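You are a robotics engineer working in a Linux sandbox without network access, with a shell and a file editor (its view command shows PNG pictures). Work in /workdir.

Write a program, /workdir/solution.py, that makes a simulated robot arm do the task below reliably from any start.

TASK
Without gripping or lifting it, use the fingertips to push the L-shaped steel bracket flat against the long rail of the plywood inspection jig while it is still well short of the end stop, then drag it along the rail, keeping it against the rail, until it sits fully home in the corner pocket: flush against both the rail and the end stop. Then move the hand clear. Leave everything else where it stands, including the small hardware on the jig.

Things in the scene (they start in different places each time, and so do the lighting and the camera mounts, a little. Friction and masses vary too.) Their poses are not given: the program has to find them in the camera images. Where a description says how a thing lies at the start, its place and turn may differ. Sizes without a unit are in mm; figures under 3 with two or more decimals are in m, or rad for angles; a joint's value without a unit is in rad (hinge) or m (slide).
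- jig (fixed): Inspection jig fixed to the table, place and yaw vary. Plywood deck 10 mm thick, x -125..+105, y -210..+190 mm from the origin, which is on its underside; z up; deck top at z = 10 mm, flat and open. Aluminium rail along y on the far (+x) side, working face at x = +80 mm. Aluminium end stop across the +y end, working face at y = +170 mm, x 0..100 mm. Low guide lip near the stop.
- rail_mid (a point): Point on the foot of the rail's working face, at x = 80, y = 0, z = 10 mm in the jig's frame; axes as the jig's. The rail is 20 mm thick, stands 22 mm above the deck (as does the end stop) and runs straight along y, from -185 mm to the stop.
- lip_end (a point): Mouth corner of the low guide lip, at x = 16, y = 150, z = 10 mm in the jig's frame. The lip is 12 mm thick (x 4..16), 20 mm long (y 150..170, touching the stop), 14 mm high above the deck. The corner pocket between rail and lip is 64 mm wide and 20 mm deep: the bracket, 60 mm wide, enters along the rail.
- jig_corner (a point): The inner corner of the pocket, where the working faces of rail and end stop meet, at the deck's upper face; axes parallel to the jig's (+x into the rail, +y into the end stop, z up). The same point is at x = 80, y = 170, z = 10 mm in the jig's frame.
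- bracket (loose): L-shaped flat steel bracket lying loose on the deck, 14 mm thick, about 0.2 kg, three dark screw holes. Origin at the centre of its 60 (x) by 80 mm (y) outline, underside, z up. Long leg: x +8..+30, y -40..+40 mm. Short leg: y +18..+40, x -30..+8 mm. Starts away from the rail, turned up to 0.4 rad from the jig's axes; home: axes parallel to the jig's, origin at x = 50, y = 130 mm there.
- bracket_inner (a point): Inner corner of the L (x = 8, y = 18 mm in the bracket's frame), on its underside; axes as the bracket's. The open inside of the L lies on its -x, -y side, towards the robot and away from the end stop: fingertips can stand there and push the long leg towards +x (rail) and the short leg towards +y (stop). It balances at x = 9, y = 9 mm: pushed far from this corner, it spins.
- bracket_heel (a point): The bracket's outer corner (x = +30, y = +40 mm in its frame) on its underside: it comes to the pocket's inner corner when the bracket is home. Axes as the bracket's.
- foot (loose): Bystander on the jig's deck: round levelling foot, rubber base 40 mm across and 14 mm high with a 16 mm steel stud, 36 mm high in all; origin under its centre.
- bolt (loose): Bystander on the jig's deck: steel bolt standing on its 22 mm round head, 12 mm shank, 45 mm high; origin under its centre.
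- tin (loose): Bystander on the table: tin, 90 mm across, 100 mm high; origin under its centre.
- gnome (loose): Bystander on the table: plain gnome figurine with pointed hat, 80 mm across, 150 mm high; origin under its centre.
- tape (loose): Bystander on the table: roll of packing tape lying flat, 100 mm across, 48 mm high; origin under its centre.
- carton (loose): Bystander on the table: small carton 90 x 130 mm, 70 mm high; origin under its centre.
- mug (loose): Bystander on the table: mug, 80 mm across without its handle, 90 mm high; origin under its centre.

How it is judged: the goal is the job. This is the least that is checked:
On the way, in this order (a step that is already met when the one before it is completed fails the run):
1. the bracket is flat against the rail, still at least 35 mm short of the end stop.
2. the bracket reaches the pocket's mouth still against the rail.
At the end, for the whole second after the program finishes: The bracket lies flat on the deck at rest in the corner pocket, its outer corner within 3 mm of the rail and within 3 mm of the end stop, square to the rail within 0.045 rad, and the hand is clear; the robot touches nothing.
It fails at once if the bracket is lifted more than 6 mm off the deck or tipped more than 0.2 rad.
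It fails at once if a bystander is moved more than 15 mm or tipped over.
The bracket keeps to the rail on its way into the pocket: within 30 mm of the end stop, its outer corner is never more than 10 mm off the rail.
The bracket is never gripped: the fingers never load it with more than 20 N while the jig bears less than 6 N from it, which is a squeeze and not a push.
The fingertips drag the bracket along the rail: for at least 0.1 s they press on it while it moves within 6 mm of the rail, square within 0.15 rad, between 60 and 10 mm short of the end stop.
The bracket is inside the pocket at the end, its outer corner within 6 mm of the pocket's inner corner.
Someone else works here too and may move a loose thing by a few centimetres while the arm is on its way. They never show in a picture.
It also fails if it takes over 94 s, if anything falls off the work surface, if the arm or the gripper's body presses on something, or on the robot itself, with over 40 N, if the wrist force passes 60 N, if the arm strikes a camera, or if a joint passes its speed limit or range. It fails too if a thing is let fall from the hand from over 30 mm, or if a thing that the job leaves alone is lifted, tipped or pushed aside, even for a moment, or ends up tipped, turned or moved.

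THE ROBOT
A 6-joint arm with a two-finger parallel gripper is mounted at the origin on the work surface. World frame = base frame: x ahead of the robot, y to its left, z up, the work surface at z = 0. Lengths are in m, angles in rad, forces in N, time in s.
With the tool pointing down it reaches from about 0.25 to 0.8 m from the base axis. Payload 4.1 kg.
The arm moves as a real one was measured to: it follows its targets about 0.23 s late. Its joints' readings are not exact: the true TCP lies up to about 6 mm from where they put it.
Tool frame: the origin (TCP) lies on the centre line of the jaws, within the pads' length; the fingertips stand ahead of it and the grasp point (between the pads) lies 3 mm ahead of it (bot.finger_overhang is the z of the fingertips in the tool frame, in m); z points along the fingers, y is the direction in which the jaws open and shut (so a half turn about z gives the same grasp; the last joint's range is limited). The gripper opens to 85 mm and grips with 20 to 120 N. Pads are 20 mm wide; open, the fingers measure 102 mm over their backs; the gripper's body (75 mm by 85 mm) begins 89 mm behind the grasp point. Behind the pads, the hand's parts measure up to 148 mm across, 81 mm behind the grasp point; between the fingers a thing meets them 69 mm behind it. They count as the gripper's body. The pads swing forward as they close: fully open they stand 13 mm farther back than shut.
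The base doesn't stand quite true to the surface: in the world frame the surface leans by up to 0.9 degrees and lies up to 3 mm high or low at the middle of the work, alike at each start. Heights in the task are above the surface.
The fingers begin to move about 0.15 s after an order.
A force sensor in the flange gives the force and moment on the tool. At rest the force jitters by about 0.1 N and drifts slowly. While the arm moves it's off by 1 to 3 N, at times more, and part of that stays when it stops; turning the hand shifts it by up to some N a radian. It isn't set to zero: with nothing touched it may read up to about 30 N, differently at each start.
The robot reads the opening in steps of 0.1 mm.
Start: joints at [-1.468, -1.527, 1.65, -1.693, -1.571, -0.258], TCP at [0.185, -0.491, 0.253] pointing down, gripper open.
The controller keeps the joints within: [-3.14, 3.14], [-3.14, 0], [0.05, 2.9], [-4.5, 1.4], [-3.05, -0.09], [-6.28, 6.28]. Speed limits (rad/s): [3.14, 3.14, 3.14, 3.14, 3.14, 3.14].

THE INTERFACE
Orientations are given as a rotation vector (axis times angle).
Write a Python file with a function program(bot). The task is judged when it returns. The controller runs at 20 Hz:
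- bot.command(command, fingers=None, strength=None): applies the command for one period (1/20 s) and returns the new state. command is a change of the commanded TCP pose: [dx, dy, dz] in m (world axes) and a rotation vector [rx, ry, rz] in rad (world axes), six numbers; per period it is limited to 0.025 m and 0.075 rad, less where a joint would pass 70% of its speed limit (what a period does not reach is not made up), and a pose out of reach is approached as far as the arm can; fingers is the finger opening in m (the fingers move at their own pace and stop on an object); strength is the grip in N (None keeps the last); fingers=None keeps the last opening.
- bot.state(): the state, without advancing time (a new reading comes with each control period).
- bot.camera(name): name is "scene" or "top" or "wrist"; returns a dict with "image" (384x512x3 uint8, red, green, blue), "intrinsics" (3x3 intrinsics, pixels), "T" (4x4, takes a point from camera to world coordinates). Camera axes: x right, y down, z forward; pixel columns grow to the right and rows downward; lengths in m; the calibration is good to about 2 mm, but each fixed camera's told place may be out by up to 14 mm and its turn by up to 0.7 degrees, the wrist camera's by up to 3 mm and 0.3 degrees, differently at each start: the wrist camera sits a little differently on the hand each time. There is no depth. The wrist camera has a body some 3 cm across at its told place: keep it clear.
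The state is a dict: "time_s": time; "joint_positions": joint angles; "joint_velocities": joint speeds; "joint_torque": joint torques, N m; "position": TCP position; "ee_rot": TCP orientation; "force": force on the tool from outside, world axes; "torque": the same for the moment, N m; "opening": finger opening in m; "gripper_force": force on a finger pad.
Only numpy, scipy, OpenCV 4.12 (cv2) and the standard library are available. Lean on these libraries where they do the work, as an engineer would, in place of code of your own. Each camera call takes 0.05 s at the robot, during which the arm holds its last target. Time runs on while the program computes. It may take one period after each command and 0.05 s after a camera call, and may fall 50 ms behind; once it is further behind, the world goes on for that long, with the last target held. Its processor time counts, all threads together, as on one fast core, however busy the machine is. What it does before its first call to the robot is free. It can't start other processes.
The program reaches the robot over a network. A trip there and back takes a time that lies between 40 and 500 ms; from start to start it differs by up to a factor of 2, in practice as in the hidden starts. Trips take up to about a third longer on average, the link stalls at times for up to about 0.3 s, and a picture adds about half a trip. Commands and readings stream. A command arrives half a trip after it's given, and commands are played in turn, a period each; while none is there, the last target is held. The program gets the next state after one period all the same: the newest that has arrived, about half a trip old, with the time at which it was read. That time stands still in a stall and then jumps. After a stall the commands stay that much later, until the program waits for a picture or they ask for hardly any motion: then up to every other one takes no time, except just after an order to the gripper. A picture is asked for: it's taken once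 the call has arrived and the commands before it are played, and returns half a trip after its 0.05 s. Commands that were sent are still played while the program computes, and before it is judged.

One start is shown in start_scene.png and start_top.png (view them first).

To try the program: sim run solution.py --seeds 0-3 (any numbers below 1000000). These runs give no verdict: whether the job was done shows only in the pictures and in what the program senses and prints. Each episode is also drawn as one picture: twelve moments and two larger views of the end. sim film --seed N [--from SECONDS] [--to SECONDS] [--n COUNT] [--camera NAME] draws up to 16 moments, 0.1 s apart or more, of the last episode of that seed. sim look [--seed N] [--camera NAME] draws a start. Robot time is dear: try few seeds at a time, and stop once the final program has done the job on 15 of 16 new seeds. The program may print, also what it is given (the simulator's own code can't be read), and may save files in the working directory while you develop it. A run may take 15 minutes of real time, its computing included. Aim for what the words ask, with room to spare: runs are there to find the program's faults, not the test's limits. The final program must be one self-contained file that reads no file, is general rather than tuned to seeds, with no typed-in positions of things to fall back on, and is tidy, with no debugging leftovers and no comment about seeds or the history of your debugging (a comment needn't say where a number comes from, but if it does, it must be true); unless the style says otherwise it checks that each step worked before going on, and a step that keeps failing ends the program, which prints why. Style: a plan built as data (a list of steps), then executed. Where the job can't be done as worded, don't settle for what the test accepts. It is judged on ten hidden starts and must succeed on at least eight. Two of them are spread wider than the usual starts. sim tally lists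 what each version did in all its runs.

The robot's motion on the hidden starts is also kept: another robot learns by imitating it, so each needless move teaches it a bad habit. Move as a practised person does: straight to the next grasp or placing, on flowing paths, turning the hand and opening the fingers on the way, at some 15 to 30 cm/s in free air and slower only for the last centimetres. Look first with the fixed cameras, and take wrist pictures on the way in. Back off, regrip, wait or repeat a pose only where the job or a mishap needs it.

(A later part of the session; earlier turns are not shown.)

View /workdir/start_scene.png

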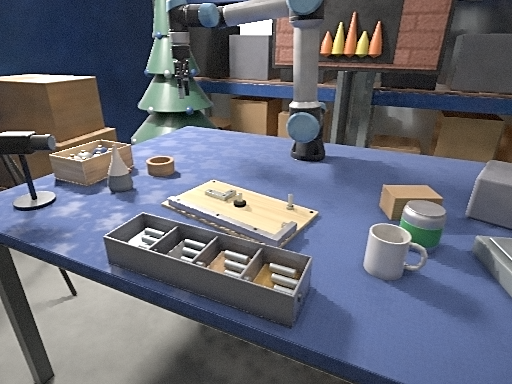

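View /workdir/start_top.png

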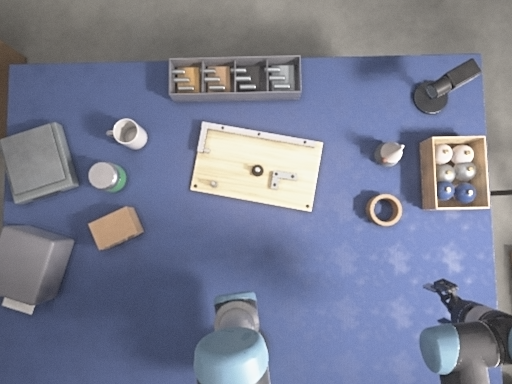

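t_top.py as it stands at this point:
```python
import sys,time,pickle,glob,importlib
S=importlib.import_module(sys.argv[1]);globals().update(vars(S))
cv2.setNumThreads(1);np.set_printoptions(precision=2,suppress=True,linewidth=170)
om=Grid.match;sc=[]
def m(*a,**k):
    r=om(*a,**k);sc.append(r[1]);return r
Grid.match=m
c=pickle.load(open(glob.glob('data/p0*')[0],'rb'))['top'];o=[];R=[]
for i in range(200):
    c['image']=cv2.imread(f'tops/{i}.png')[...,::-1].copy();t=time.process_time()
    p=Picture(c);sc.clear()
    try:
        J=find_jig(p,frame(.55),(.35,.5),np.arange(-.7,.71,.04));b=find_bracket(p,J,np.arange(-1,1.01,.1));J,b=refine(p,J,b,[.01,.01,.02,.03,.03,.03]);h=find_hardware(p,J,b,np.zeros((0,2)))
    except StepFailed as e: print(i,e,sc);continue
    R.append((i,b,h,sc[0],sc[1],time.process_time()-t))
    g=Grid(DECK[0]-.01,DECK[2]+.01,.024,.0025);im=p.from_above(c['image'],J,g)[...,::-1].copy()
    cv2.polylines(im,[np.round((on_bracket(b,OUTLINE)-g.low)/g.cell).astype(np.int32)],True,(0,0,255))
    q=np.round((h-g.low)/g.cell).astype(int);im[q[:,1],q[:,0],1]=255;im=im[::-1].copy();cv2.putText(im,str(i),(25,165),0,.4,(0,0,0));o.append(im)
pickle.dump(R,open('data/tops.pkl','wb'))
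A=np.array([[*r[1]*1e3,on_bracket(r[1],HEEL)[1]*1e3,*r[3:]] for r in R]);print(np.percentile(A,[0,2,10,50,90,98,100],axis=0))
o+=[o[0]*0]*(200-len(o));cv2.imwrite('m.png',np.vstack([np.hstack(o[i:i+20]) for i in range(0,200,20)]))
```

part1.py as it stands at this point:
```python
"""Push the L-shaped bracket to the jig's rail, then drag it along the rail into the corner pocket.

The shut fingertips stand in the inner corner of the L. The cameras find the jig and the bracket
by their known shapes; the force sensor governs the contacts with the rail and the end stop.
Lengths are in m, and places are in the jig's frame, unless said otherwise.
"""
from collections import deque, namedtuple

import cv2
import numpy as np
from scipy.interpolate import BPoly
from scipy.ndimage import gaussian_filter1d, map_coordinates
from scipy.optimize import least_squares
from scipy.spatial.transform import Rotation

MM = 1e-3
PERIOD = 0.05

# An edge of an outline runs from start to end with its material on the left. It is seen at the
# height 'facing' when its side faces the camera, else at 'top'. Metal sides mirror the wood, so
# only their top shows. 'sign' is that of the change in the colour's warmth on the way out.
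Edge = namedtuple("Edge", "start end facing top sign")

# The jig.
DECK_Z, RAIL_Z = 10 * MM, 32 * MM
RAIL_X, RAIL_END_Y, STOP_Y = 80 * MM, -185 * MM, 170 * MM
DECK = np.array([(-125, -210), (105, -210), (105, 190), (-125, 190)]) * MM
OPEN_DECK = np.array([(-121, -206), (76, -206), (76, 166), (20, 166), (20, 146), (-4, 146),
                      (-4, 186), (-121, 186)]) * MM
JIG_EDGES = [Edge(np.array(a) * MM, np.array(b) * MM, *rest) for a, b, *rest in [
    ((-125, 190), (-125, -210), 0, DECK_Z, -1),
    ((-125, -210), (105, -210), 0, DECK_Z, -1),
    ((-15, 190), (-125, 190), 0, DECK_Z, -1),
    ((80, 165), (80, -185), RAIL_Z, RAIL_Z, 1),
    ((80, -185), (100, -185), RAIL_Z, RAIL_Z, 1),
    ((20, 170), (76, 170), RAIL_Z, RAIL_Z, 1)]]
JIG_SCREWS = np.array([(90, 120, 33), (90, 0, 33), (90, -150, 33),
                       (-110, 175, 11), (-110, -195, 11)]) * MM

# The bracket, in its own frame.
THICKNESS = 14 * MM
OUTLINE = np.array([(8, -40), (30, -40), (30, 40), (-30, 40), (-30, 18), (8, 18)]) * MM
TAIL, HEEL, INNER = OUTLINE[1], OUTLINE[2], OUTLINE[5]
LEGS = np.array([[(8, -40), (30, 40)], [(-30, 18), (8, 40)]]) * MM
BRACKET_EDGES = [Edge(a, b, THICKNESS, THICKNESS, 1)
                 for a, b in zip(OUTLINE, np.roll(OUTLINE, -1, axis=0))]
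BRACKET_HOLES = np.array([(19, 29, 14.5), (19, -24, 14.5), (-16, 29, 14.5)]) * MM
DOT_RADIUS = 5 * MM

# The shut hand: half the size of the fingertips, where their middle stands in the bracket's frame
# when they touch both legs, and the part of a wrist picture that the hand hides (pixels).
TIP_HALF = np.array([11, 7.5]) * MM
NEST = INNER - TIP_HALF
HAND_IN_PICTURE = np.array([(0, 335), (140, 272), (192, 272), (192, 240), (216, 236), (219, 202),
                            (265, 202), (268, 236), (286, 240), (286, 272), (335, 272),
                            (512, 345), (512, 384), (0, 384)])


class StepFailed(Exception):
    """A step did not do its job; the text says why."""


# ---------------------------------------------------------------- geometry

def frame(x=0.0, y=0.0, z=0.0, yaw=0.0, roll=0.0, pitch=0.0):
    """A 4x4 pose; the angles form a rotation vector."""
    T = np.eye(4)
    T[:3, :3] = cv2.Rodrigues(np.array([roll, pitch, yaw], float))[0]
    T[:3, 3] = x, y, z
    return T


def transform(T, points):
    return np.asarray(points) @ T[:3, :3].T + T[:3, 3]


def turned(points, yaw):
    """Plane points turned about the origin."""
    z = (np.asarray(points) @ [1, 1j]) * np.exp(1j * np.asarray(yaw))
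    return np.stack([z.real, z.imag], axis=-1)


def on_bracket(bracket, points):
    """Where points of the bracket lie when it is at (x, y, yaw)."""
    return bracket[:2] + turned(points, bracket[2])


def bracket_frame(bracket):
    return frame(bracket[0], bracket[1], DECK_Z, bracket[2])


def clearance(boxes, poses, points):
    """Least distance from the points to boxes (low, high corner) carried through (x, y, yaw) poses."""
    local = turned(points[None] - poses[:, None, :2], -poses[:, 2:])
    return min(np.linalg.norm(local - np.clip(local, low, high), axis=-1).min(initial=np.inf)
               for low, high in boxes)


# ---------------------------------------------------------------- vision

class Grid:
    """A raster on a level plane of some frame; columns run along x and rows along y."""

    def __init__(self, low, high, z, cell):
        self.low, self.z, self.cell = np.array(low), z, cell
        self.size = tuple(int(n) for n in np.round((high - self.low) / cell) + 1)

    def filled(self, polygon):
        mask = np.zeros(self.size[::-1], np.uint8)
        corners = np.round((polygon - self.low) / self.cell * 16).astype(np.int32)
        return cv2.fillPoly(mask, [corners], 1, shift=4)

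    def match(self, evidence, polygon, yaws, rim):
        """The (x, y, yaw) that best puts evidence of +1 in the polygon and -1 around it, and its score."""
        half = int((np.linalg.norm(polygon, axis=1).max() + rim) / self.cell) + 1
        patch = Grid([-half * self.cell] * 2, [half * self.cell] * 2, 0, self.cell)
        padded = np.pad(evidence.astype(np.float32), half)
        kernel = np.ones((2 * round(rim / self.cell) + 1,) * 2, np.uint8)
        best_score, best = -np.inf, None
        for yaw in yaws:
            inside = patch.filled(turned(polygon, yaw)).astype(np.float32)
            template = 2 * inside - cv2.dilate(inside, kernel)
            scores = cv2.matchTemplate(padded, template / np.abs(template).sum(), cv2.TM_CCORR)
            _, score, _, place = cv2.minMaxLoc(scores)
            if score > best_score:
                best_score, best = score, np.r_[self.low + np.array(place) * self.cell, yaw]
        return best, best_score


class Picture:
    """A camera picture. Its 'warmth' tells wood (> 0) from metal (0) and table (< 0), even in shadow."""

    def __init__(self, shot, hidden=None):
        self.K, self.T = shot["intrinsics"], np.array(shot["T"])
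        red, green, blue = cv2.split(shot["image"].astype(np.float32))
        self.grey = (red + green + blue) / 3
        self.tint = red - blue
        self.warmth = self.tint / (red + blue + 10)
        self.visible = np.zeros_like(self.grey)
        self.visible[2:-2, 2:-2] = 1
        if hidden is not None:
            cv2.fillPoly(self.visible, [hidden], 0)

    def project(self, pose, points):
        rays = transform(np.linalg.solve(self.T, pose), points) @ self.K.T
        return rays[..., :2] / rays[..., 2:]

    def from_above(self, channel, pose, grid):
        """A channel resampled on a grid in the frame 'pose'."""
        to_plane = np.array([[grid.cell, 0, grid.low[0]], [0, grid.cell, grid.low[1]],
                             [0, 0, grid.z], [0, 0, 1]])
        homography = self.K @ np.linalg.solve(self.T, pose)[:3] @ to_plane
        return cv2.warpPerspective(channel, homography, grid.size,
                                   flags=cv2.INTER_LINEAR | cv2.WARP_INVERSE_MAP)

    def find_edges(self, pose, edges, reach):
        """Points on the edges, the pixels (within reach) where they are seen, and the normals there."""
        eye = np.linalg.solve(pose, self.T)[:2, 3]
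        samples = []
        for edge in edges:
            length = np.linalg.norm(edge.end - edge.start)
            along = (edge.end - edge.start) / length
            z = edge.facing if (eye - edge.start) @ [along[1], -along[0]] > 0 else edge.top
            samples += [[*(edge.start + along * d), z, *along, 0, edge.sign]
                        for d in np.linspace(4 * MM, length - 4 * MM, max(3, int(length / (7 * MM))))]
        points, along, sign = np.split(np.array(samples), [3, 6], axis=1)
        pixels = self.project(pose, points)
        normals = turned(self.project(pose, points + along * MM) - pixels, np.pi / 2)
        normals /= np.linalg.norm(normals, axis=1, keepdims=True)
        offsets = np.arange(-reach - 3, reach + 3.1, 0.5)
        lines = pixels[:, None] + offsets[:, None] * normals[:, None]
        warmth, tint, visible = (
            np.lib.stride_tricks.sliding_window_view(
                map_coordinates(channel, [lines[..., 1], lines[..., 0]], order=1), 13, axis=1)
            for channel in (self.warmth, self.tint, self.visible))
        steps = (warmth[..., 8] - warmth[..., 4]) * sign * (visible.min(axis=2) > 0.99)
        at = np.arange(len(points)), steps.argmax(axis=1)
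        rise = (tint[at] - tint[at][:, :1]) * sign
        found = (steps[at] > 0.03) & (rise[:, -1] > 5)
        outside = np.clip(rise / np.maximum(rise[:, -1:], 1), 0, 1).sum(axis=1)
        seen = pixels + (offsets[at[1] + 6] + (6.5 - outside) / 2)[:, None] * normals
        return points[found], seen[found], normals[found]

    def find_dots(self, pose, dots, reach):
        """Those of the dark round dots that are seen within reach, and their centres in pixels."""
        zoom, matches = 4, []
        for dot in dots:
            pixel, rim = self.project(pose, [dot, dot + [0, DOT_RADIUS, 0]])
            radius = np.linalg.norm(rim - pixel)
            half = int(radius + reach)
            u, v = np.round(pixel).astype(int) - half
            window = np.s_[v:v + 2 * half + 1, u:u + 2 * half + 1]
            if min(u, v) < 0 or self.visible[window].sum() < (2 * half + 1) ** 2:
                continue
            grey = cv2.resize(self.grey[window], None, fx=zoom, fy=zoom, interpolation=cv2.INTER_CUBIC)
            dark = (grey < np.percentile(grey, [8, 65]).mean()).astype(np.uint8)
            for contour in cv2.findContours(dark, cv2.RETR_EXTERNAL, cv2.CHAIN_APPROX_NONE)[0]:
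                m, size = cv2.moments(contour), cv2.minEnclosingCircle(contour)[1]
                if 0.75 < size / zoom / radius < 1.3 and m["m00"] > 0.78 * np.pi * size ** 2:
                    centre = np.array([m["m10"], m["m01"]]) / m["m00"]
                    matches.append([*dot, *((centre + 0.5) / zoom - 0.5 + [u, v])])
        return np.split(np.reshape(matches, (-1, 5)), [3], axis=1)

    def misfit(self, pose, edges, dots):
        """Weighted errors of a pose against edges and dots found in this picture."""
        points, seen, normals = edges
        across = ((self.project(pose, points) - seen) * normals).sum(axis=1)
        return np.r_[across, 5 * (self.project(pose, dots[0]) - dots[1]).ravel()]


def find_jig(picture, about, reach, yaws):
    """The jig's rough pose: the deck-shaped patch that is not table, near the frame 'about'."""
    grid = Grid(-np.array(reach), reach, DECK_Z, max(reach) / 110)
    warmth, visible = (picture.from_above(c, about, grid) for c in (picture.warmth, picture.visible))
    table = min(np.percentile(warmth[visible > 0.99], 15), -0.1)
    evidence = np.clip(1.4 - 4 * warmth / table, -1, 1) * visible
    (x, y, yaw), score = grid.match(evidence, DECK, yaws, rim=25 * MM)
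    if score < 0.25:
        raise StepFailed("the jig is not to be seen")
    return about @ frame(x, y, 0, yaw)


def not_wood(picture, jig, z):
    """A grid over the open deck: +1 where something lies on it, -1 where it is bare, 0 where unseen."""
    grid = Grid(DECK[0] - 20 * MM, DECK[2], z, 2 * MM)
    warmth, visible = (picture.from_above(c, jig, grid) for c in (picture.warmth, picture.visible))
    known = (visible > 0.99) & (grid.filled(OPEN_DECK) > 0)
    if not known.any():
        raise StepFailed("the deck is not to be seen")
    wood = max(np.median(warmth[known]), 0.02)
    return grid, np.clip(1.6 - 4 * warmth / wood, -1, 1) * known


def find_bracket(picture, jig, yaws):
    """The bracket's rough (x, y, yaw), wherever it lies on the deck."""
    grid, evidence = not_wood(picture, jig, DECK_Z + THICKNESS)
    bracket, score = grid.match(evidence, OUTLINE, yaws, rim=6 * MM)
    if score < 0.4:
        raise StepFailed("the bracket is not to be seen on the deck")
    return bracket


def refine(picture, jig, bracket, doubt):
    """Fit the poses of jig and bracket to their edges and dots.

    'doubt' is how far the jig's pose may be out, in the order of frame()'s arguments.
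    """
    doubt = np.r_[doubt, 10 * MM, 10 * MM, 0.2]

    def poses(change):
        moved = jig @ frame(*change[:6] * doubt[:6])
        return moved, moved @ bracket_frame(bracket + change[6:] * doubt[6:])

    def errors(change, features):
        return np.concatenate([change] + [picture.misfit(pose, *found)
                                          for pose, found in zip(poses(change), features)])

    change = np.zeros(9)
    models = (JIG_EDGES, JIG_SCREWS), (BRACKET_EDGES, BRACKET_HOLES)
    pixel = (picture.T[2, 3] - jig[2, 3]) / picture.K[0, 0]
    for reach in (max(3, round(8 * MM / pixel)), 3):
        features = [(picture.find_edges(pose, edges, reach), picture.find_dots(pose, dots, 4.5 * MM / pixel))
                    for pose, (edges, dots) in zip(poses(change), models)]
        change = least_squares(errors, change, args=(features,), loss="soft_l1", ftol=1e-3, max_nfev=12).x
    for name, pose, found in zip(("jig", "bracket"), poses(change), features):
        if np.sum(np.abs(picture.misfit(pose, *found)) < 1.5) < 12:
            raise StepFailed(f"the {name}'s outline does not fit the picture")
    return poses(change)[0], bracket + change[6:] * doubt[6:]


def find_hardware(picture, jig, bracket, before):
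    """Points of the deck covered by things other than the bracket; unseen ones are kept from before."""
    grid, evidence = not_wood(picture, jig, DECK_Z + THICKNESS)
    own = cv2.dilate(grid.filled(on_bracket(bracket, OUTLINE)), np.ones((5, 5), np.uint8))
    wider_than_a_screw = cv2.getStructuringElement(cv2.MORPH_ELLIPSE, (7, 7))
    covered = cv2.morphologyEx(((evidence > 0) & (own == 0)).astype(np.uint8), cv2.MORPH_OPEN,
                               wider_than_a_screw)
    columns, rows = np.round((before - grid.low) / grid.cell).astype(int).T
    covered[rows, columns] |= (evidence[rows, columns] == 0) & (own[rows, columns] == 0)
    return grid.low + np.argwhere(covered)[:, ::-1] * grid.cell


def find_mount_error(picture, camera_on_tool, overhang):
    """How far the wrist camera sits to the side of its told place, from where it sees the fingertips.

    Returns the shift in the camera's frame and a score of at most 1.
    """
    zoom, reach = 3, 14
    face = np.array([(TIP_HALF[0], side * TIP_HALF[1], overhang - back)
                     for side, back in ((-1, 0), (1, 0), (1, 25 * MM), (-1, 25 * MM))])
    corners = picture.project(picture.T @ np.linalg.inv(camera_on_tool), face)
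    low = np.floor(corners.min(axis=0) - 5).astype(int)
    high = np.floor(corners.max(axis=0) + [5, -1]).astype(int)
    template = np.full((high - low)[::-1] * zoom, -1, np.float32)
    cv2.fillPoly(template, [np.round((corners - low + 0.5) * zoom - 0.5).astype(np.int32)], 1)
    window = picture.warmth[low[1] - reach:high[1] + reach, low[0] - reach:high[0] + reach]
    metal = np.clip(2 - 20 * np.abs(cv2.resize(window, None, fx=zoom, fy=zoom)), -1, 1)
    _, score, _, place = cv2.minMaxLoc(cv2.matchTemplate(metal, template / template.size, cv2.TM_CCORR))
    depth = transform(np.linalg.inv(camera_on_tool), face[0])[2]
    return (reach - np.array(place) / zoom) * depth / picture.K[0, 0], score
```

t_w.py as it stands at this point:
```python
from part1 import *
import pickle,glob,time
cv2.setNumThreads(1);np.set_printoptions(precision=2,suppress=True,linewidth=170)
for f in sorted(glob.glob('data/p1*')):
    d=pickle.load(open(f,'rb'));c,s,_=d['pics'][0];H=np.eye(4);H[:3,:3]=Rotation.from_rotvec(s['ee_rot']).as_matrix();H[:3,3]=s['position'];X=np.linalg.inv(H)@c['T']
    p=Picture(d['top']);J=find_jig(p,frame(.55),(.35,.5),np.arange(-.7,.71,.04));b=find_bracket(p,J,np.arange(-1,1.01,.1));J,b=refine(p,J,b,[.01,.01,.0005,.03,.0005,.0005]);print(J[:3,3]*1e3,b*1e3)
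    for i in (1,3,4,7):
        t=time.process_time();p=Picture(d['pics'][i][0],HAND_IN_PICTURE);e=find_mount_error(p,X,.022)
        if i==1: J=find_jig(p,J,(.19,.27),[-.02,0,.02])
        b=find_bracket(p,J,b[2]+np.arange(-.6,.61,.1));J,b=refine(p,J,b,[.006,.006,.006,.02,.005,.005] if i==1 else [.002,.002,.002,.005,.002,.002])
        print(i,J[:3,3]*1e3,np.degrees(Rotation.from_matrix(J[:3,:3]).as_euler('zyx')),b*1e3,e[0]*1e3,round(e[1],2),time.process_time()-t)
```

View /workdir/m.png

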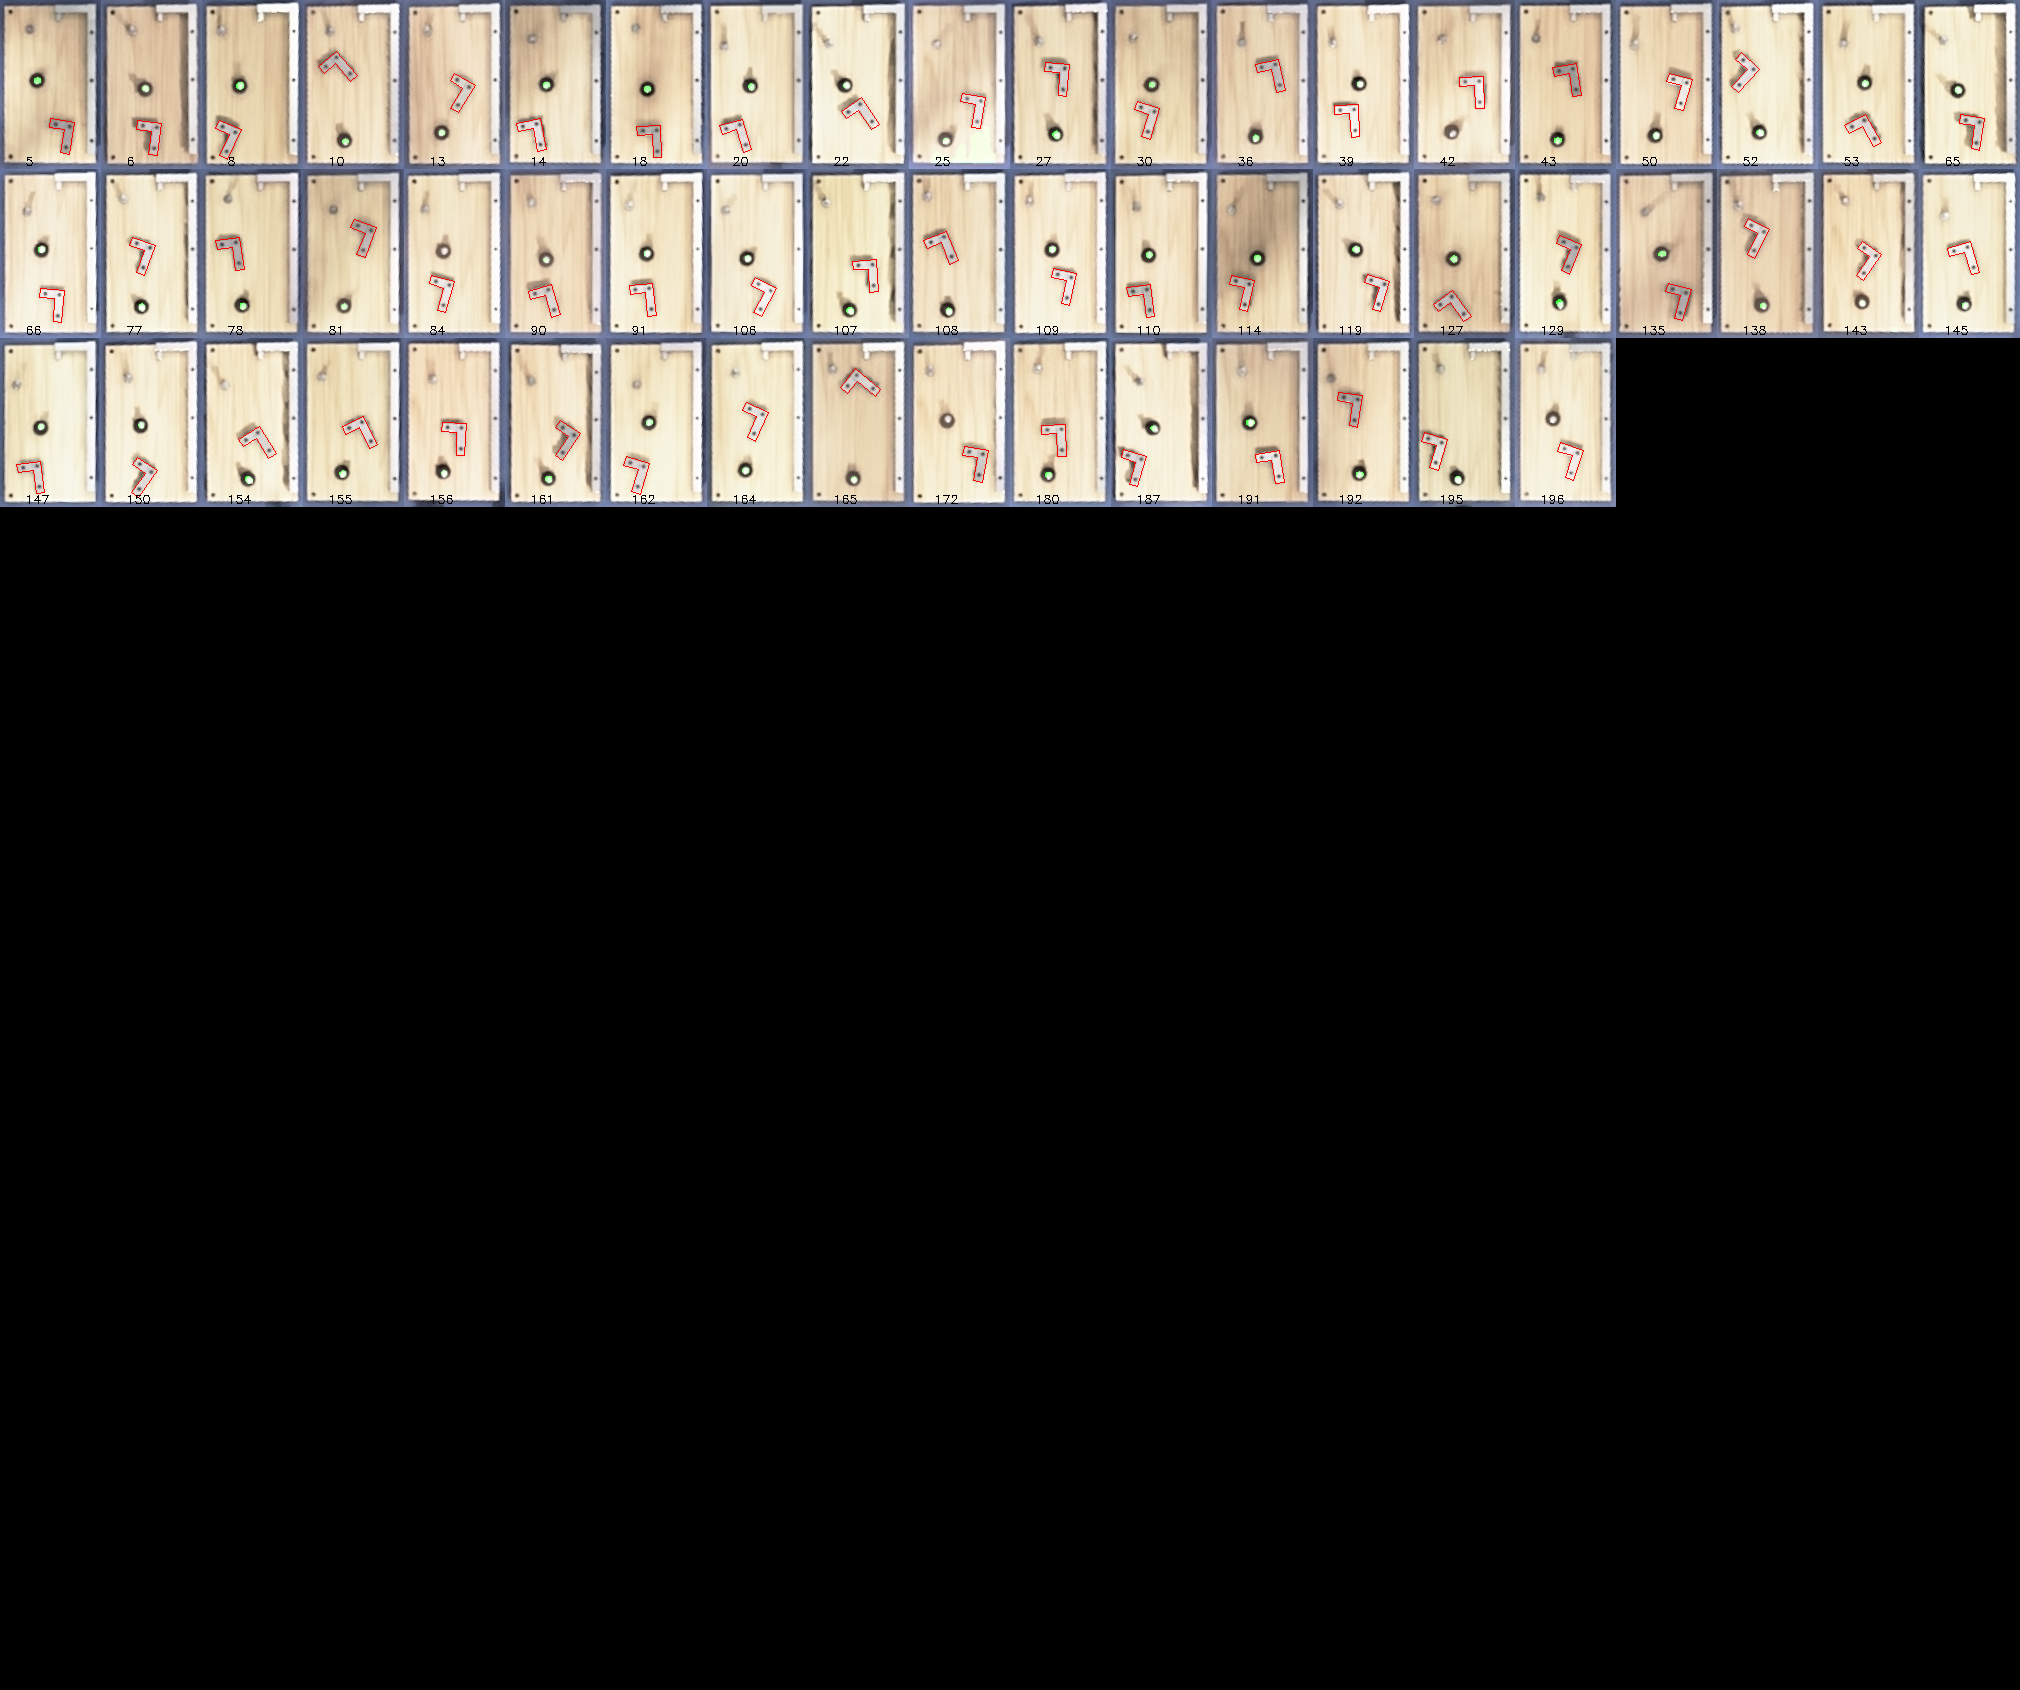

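```bash
cd /workdir; cat > t.py <<'E'
from part1 import *
import pickle,glob
c=pickle.load(open(glob.glob('data/p0*')[0],'rb'))['top'];o=[]
g3=lambda a:np.dstack([np.clip(a,0,255).astype(np.uint8)]*3)
for i in (71,199,7,79,35,21,103,144,0,114,17,41):
    c['image']=cv2.imread(f'tops/{i}.png')[...,::-1].copy();p=Picture(c)
    J=find_jig(p,frame(.55),(.35,.5),np.arange(-.7,.71,.04));g=Grid(DECK[0]-.01,DECK[2]+.01,.024,.0016)
    w=p.from_above(p.warmth,J,g);gr=p.from_above(p.grey,J,g);print(i,np.median(w),np.median(gr))
    o.append(np.vstack([p.from_above(c['image'],J,g)[...,::-1],g3(128+600*w),g3(128+128*(2*(1-gr/np.median(gr))*3+8*(np.median(w)-w)-1))]))
a=np.hstack(o);o=[]
for f in sorted(glob.glob('data/p1*')):
    d=pickle.load(open(f,'rb'))
    for i in (1,3,7):
        p=Picture(d['pics'][i][0]);s=np.s_[195:260,207:277];o.append(np.vstack([d['pics'][i][0]['image'][s][...,::-1],g3(128+500*p.warmth[s])]))
b=np.hstack(o);b=cv2.resize(b,(a.shape[1],b.shape[0]*a.shape[1]//b.shape[1]),interpolation=cv2.INTER_CUBIC)
cv2.imwrite('m.png',np.vstack([a,b]))
E
python3 t.py
```

View /workdir/m.png

```text
71 0.104823425 215.32031
199 0.067502275 229.27995
7 0.056533597 231.29169
79 0.094987355 211.83594
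35 0.064246155 229.45573
21 0.07921101 222.97916
103 0.072495654 227.5742
144 0.064882725 230.59114
0 0.06353235 230.7103
114 0.13464959 170.30762
17 0.082836024 219.29688
41 0.07726302 227.26237
```

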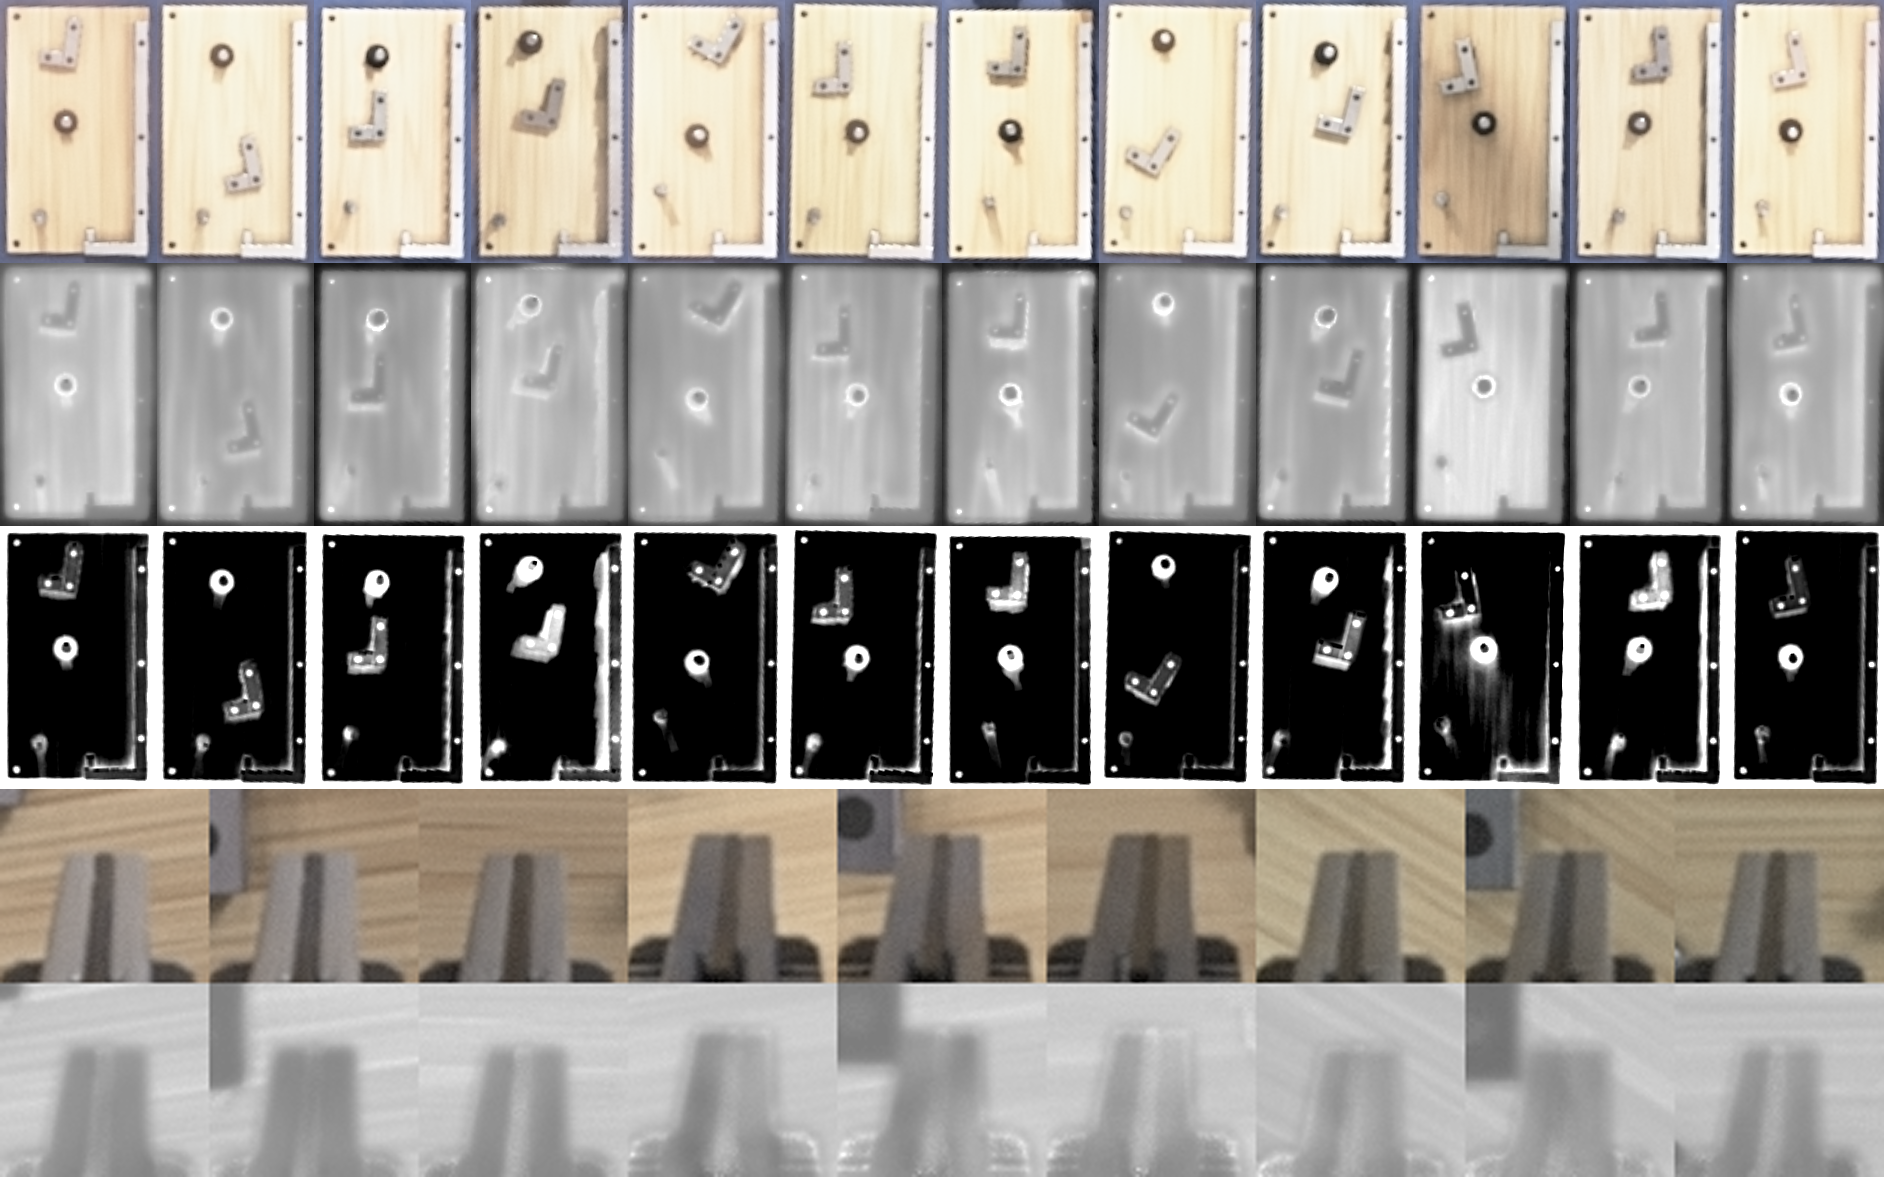

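```bash
cd /workdir; cat > ed.py <<'E'
import re
def between(s,a,b,new):
    i=s.index(a);j=s.index(b,i) if b else len(s);return s[:i]+new+s[j:]
def rep(s,a,b):
    assert s.count(a)==1,(s.count(a),a);return s.replace(a,b)
E
cat > e1.py <<'E'
from ed import *
s=open('part1.py').read()
s=between(s,'    def match(self','class Picture','''    def patch(self, polygon, rim):
        """A square grid about the origin, with masks of the polygon and of a rim around it."""
        half = self.cell * np.ceil((np.linalg.norm(polygon, axis=1).max() + 1.5 * rim) / self.cell)
        patch = Grid([-half, -half], [half, half], self.z, self.cell)
        inside = patch.filled(polygon).astype(np.float32)
        kernel = np.ones((2 * round(rim / self.cell) + 1,) * 2, np.uint8)
        return patch, inside, cv2.dilate(inside, kernel) - inside

    def match(self, layers, yaws):
        """The (x, y, yaw) at which the (evidence, template) layers correlate best, and the score."""
        half = len(layers[0][1]) // 2
        padded = [(np.pad(evidence.astype(np.float32), half), template) for evidence, template in layers]
        best, best_score = None, -np.inf
        for yaw in yaws:
            turn = cv2.getRotationMatrix2D((half, half), -np.degrees(yaw), 1)
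            scores = sum(cv2.matchTemplate(evidence, cv2.warpAffine(template, turn, template.shape), cv2.TM_CCORR)
                         for evidence, template in padded)
            _, score, _, place = cv2.minMaxLoc(scores)
            if score > best_score:
                best, best_score = np.r_[self.low + np.array(place) * self.cell, yaw], score
        return best, best_score


''')
s=rep(s,'self.tint / (red + blue + 10)','self.tint / cv2.GaussianBlur(red + blue + 10, (0, 0), 1.5)')
s=rep(s,'''    (x, y, yaw), score = grid.match(evidence, DECK, yaws, rim=25 * MM)
''','''    _, inside, rim = grid.patch(DECK, 25 * MM)
    (x, y, yaw), score = grid.match([(evidence, (inside - rim) / (inside + rim).sum())], yaws)
''')
s=between(s,'def not_wood','def refine','''def open_deck(picture, jig):
    """A grid level with the bracket's top, where on it the open deck is seen, and what is seen there:
    how little like wood its colour is (0 to 1), and its brightness."""
    grid = Grid(DECK[0] - 20 * MM, DECK[2], DECK_Z + THICKNESS, 2 * MM)
    warmth, grey, visible = (picture.from_above(channel, jig, grid)
                             for channel in (picture.warmth, picture.grey, picture.visible))
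    seen = (visible > 0.99) & (grid.filled(OPEN_DECK) > 0)
    if not seen.any():
        raise StepFailed("the deck is not to be seen")
    wood = max(np.median(warmth[seen]), 0.02)
    return grid, seen, np.clip(1 - warmth / wood, 0, 1) * seen, grey


def find_bracket(picture, jig):
    """The bracket's rough (x, y, yaw), wherever it lies on the deck: a grey L with three dark holes."""
    grid, seen, metal, grey = open_deck(picture, jig)
    surround = cv2.morphologyEx(grey, cv2.MORPH_CLOSE, cv2.getStructuringElement(cv2.MORPH_ELLIPSE, (7, 7)))
    spots = np.clip(3 * (surround - grey) / (surround + 1), 0, 1) * seen
    patch, inside, rim = grid.patch(OUTLINE, 8 * MM)
    square = np.array([(-2, -2), (2, -2), (2, 2), (-2, 2)]) * MM
    holes = sum(patch.filled(hole[:2] + square) for hole in BRACKET_HOLES).astype(np.float32)
    inside, rim, holes = (mask / mask.sum() for mask in (inside, rim, holes))
    bracket, score = grid.match([(metal, inside - rim), (spots, (holes - inside) / 2)],
                                np.arange(-1.2, 1.21, 0.1))
    if score < 0.3:
        raise StepFailed("the bracket is not to be seen on the deck")
    return bracket


''')
s=rep(s,'np.r_[across, 5 *','np.r_[across / 2, 4 *')
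s=rep(s,'< 1.5) < 12','< 1) < 12')
s=between(s,'def find_hardware',None,'''def find_hardware(picture, jig, bracket, before):
    """Points of the deck covered by things other than the bracket; unseen ones are kept from before."""
    grid, seen, metal, grey = open_deck(picture, jig)
    other = cv2.dilate(grid.filled(on_bracket(bracket, OUTLINE)), np.ones((5, 5), np.uint8)) == 0
    covered = ((metal > 0.55) | (grey < 0.4 * np.median(grey[seen])) & (metal > 0.1)) & other
    wider_than_a_screw = cv2.getStructuringElement(cv2.MORPH_ELLIPSE, (7, 7))
    covered = cv2.morphologyEx(covered.astype(np.uint8), cv2.MORPH_CLOSE, wider_than_a_screw)
    covered = cv2.morphologyEx(covered, cv2.MORPH_OPEN, wider_than_a_screw)
    columns, rows = np.round((before - grid.low) / grid.cell).astype(int).T
    covered[rows, columns] |= (other & ~seen)[rows, columns]
    return grid.low + np.argwhere(covered)[:, ::-1] * grid.cell


class WristMount:
    """Corrects the wrist camera's told place from where it sees the shut fingertips."""

    SHIFTS = np.mgrid[-12:12.1:0.5, -12:12.1:0.5].reshape(2, -1).T

    def __init__(self, overhang):
        self.overhang = overhang
        self.votes = np.zeros(len(self.SHIFTS))

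    def correct(self, picture, tool):
        face = np.array([(TIP_HALF[0], side * TIP_HALF[1], self.overhang - back)
                         for side, back in ((-1, 25 * MM), (-1, 0), (1, 0), (1, 25 * MM))])
        corners = picture.project(tool, face)
        for a, b in zip(corners, corners[1:]):
            line = np.linspace(a, b, 12)[1:-1] + self.SHIFTS[:, None]
            normal = turned(b - a, np.pi / 2) / np.linalg.norm(b - a)
            one, other = (map_coordinates(picture.grey, [side[..., 1], side[..., 0]], order=1)
                          for side in (line + normal, line - normal))
            self.votes += np.sqrt(np.abs(np.log((one + 5) / (other + 5))).mean(axis=1))
        depth = transform(np.linalg.solve(picture.T, tool), face[1])[2]
        shift = self.SHIFTS[self.votes.argmax()] * depth / picture.K[0, 0]
        picture.T = picture.T @ frame(*-shift)


''')
open('part1.py','w').write(s)
E
python3 e1.py; sed -i 's/find_bracket(p,J,np.arange(-1,1.01,.1))/find_bracket(p,J)/; s/find_bracket(p,J,b\[2\]+np.arange(-.6,.61,.1))/find_bracket(p,J)/' t_top.py t_w.py
sed -i 's/e=find_mount_error(p,X,.022)/W=WristMount(.022);W.correct(p,p.T@np.linalg.inv(X));e=(W.SHIFTS[W.votes.argmax()]*1e-3,W.votes.max())/' t_w.py
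python3 t_top.py part1 | tail -30; python3 t_w.py
```

View /workdir/m.png

```text
72 the bracket's outline does not fit the picture [0.8717567920684814, 0.4192398488521576]
93 the bracket's outline does not fit the picture [0.9379079341888428, 0.66493159532547]
[[ -92.98 -167.17 -731.53 -131.62    0.77    0.37    0.08]
 [ -83.33 -156.69 -601.3  -117.69    0.83    0.55    0.08]
 [ -68.97 -143.62 -413.21 -105.96    0.89    0.64    0.08]
 [ -25.75  -79.54    4.41  -40.29    0.94    0.79    0.08]
 [   8.71   21.38  424.08   59.82    0.95    0.9     0.09]
 [  19.82   54.56  620.85   97.56    0.96    0.96    0.09]
 [  30.69   83.03  883.82  124.12    0.96    1.      0.1 ]]
[450.4   57.58   0.14] [ -17.62 -144.04 -122.7 ]
1 [460.21  52.21   7.92] [-3.53  0.35 -0.08] [ -21.7  -144.75 -126.44] [-9.   4.5] 1.05 0.067603623
3 [460.55  52.51   7.92] [-3.48  0.36 -0.08] [ -21.74 -144.45 -125.99] [-8.5  5. ] 1.23 0.048519317000000006
4 [460.05  52.12   7.91] [-3.48  0.37 -0.08] [ -21.87 -144.44 -126.55] [-9.5  4. ] 1.21 0.05061195900000004
7 [463.48  54.09   8.56] [-3.57  0.4  -0.01] [ -21.54 -145.13 -124.01] [-8.5  5. ] 1.0 0.055039022000000104
[512.94 -67.08   0.04] [  14.6  -140.41 -164.29]
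1 [517.67 -73.21   4.  ] [-6.23  0.14 -0.56] [  13.69 -141.01 -169.93] [ 1.5 -2. ] 1.65 0.06593390200000004
3 [517.2  -72.99   3.69] [-6.12  0.14 -0.59] [  13.62 -141.26 -170.52] [ 0.5 -2. ] 1.3 0.04704219700000012
4 [517.2  -72.96   3.34] [-6.1   0.14 -0.62] [  13.52 -141.16 -171.17] [ 0.5 -2. ] 1.41 0.0474848670000001
7 [518.94 -71.66   5.04] [-6.35  0.32 -0.48] [  13.88 -141.5  -168.18] [ 1.5 -2. ] 1.62 0.05587151199999996
[597.62  -0.8    0.33] [ -3.08 -93.27 599.33]
1 [605.95   1.47   3.52] [ 4.8   0.   -0.43] [ -5.74 -93.49 589.83] [1. 4.] 1.41 0.06434298900000002
3 [606.01   2.07   3.08] [ 4.69  0.01 -0.46] [ -5.92 -93.84 593.83] [0.5 4. ] 1.21 0.048797957999999975
4 [606.45   1.88   3.26] [ 4.63  0.03 -0.49] [ -5.98 -94.01 595.06] [-0.5  4. ] 1.09 0.05254101099999997
7 [608.53   1.31   3.97] [ 4.48  0.1  -0.34] [ -6.22 -93.83 596.56] [1. 4.] 1.26 0.050588509000000004
```

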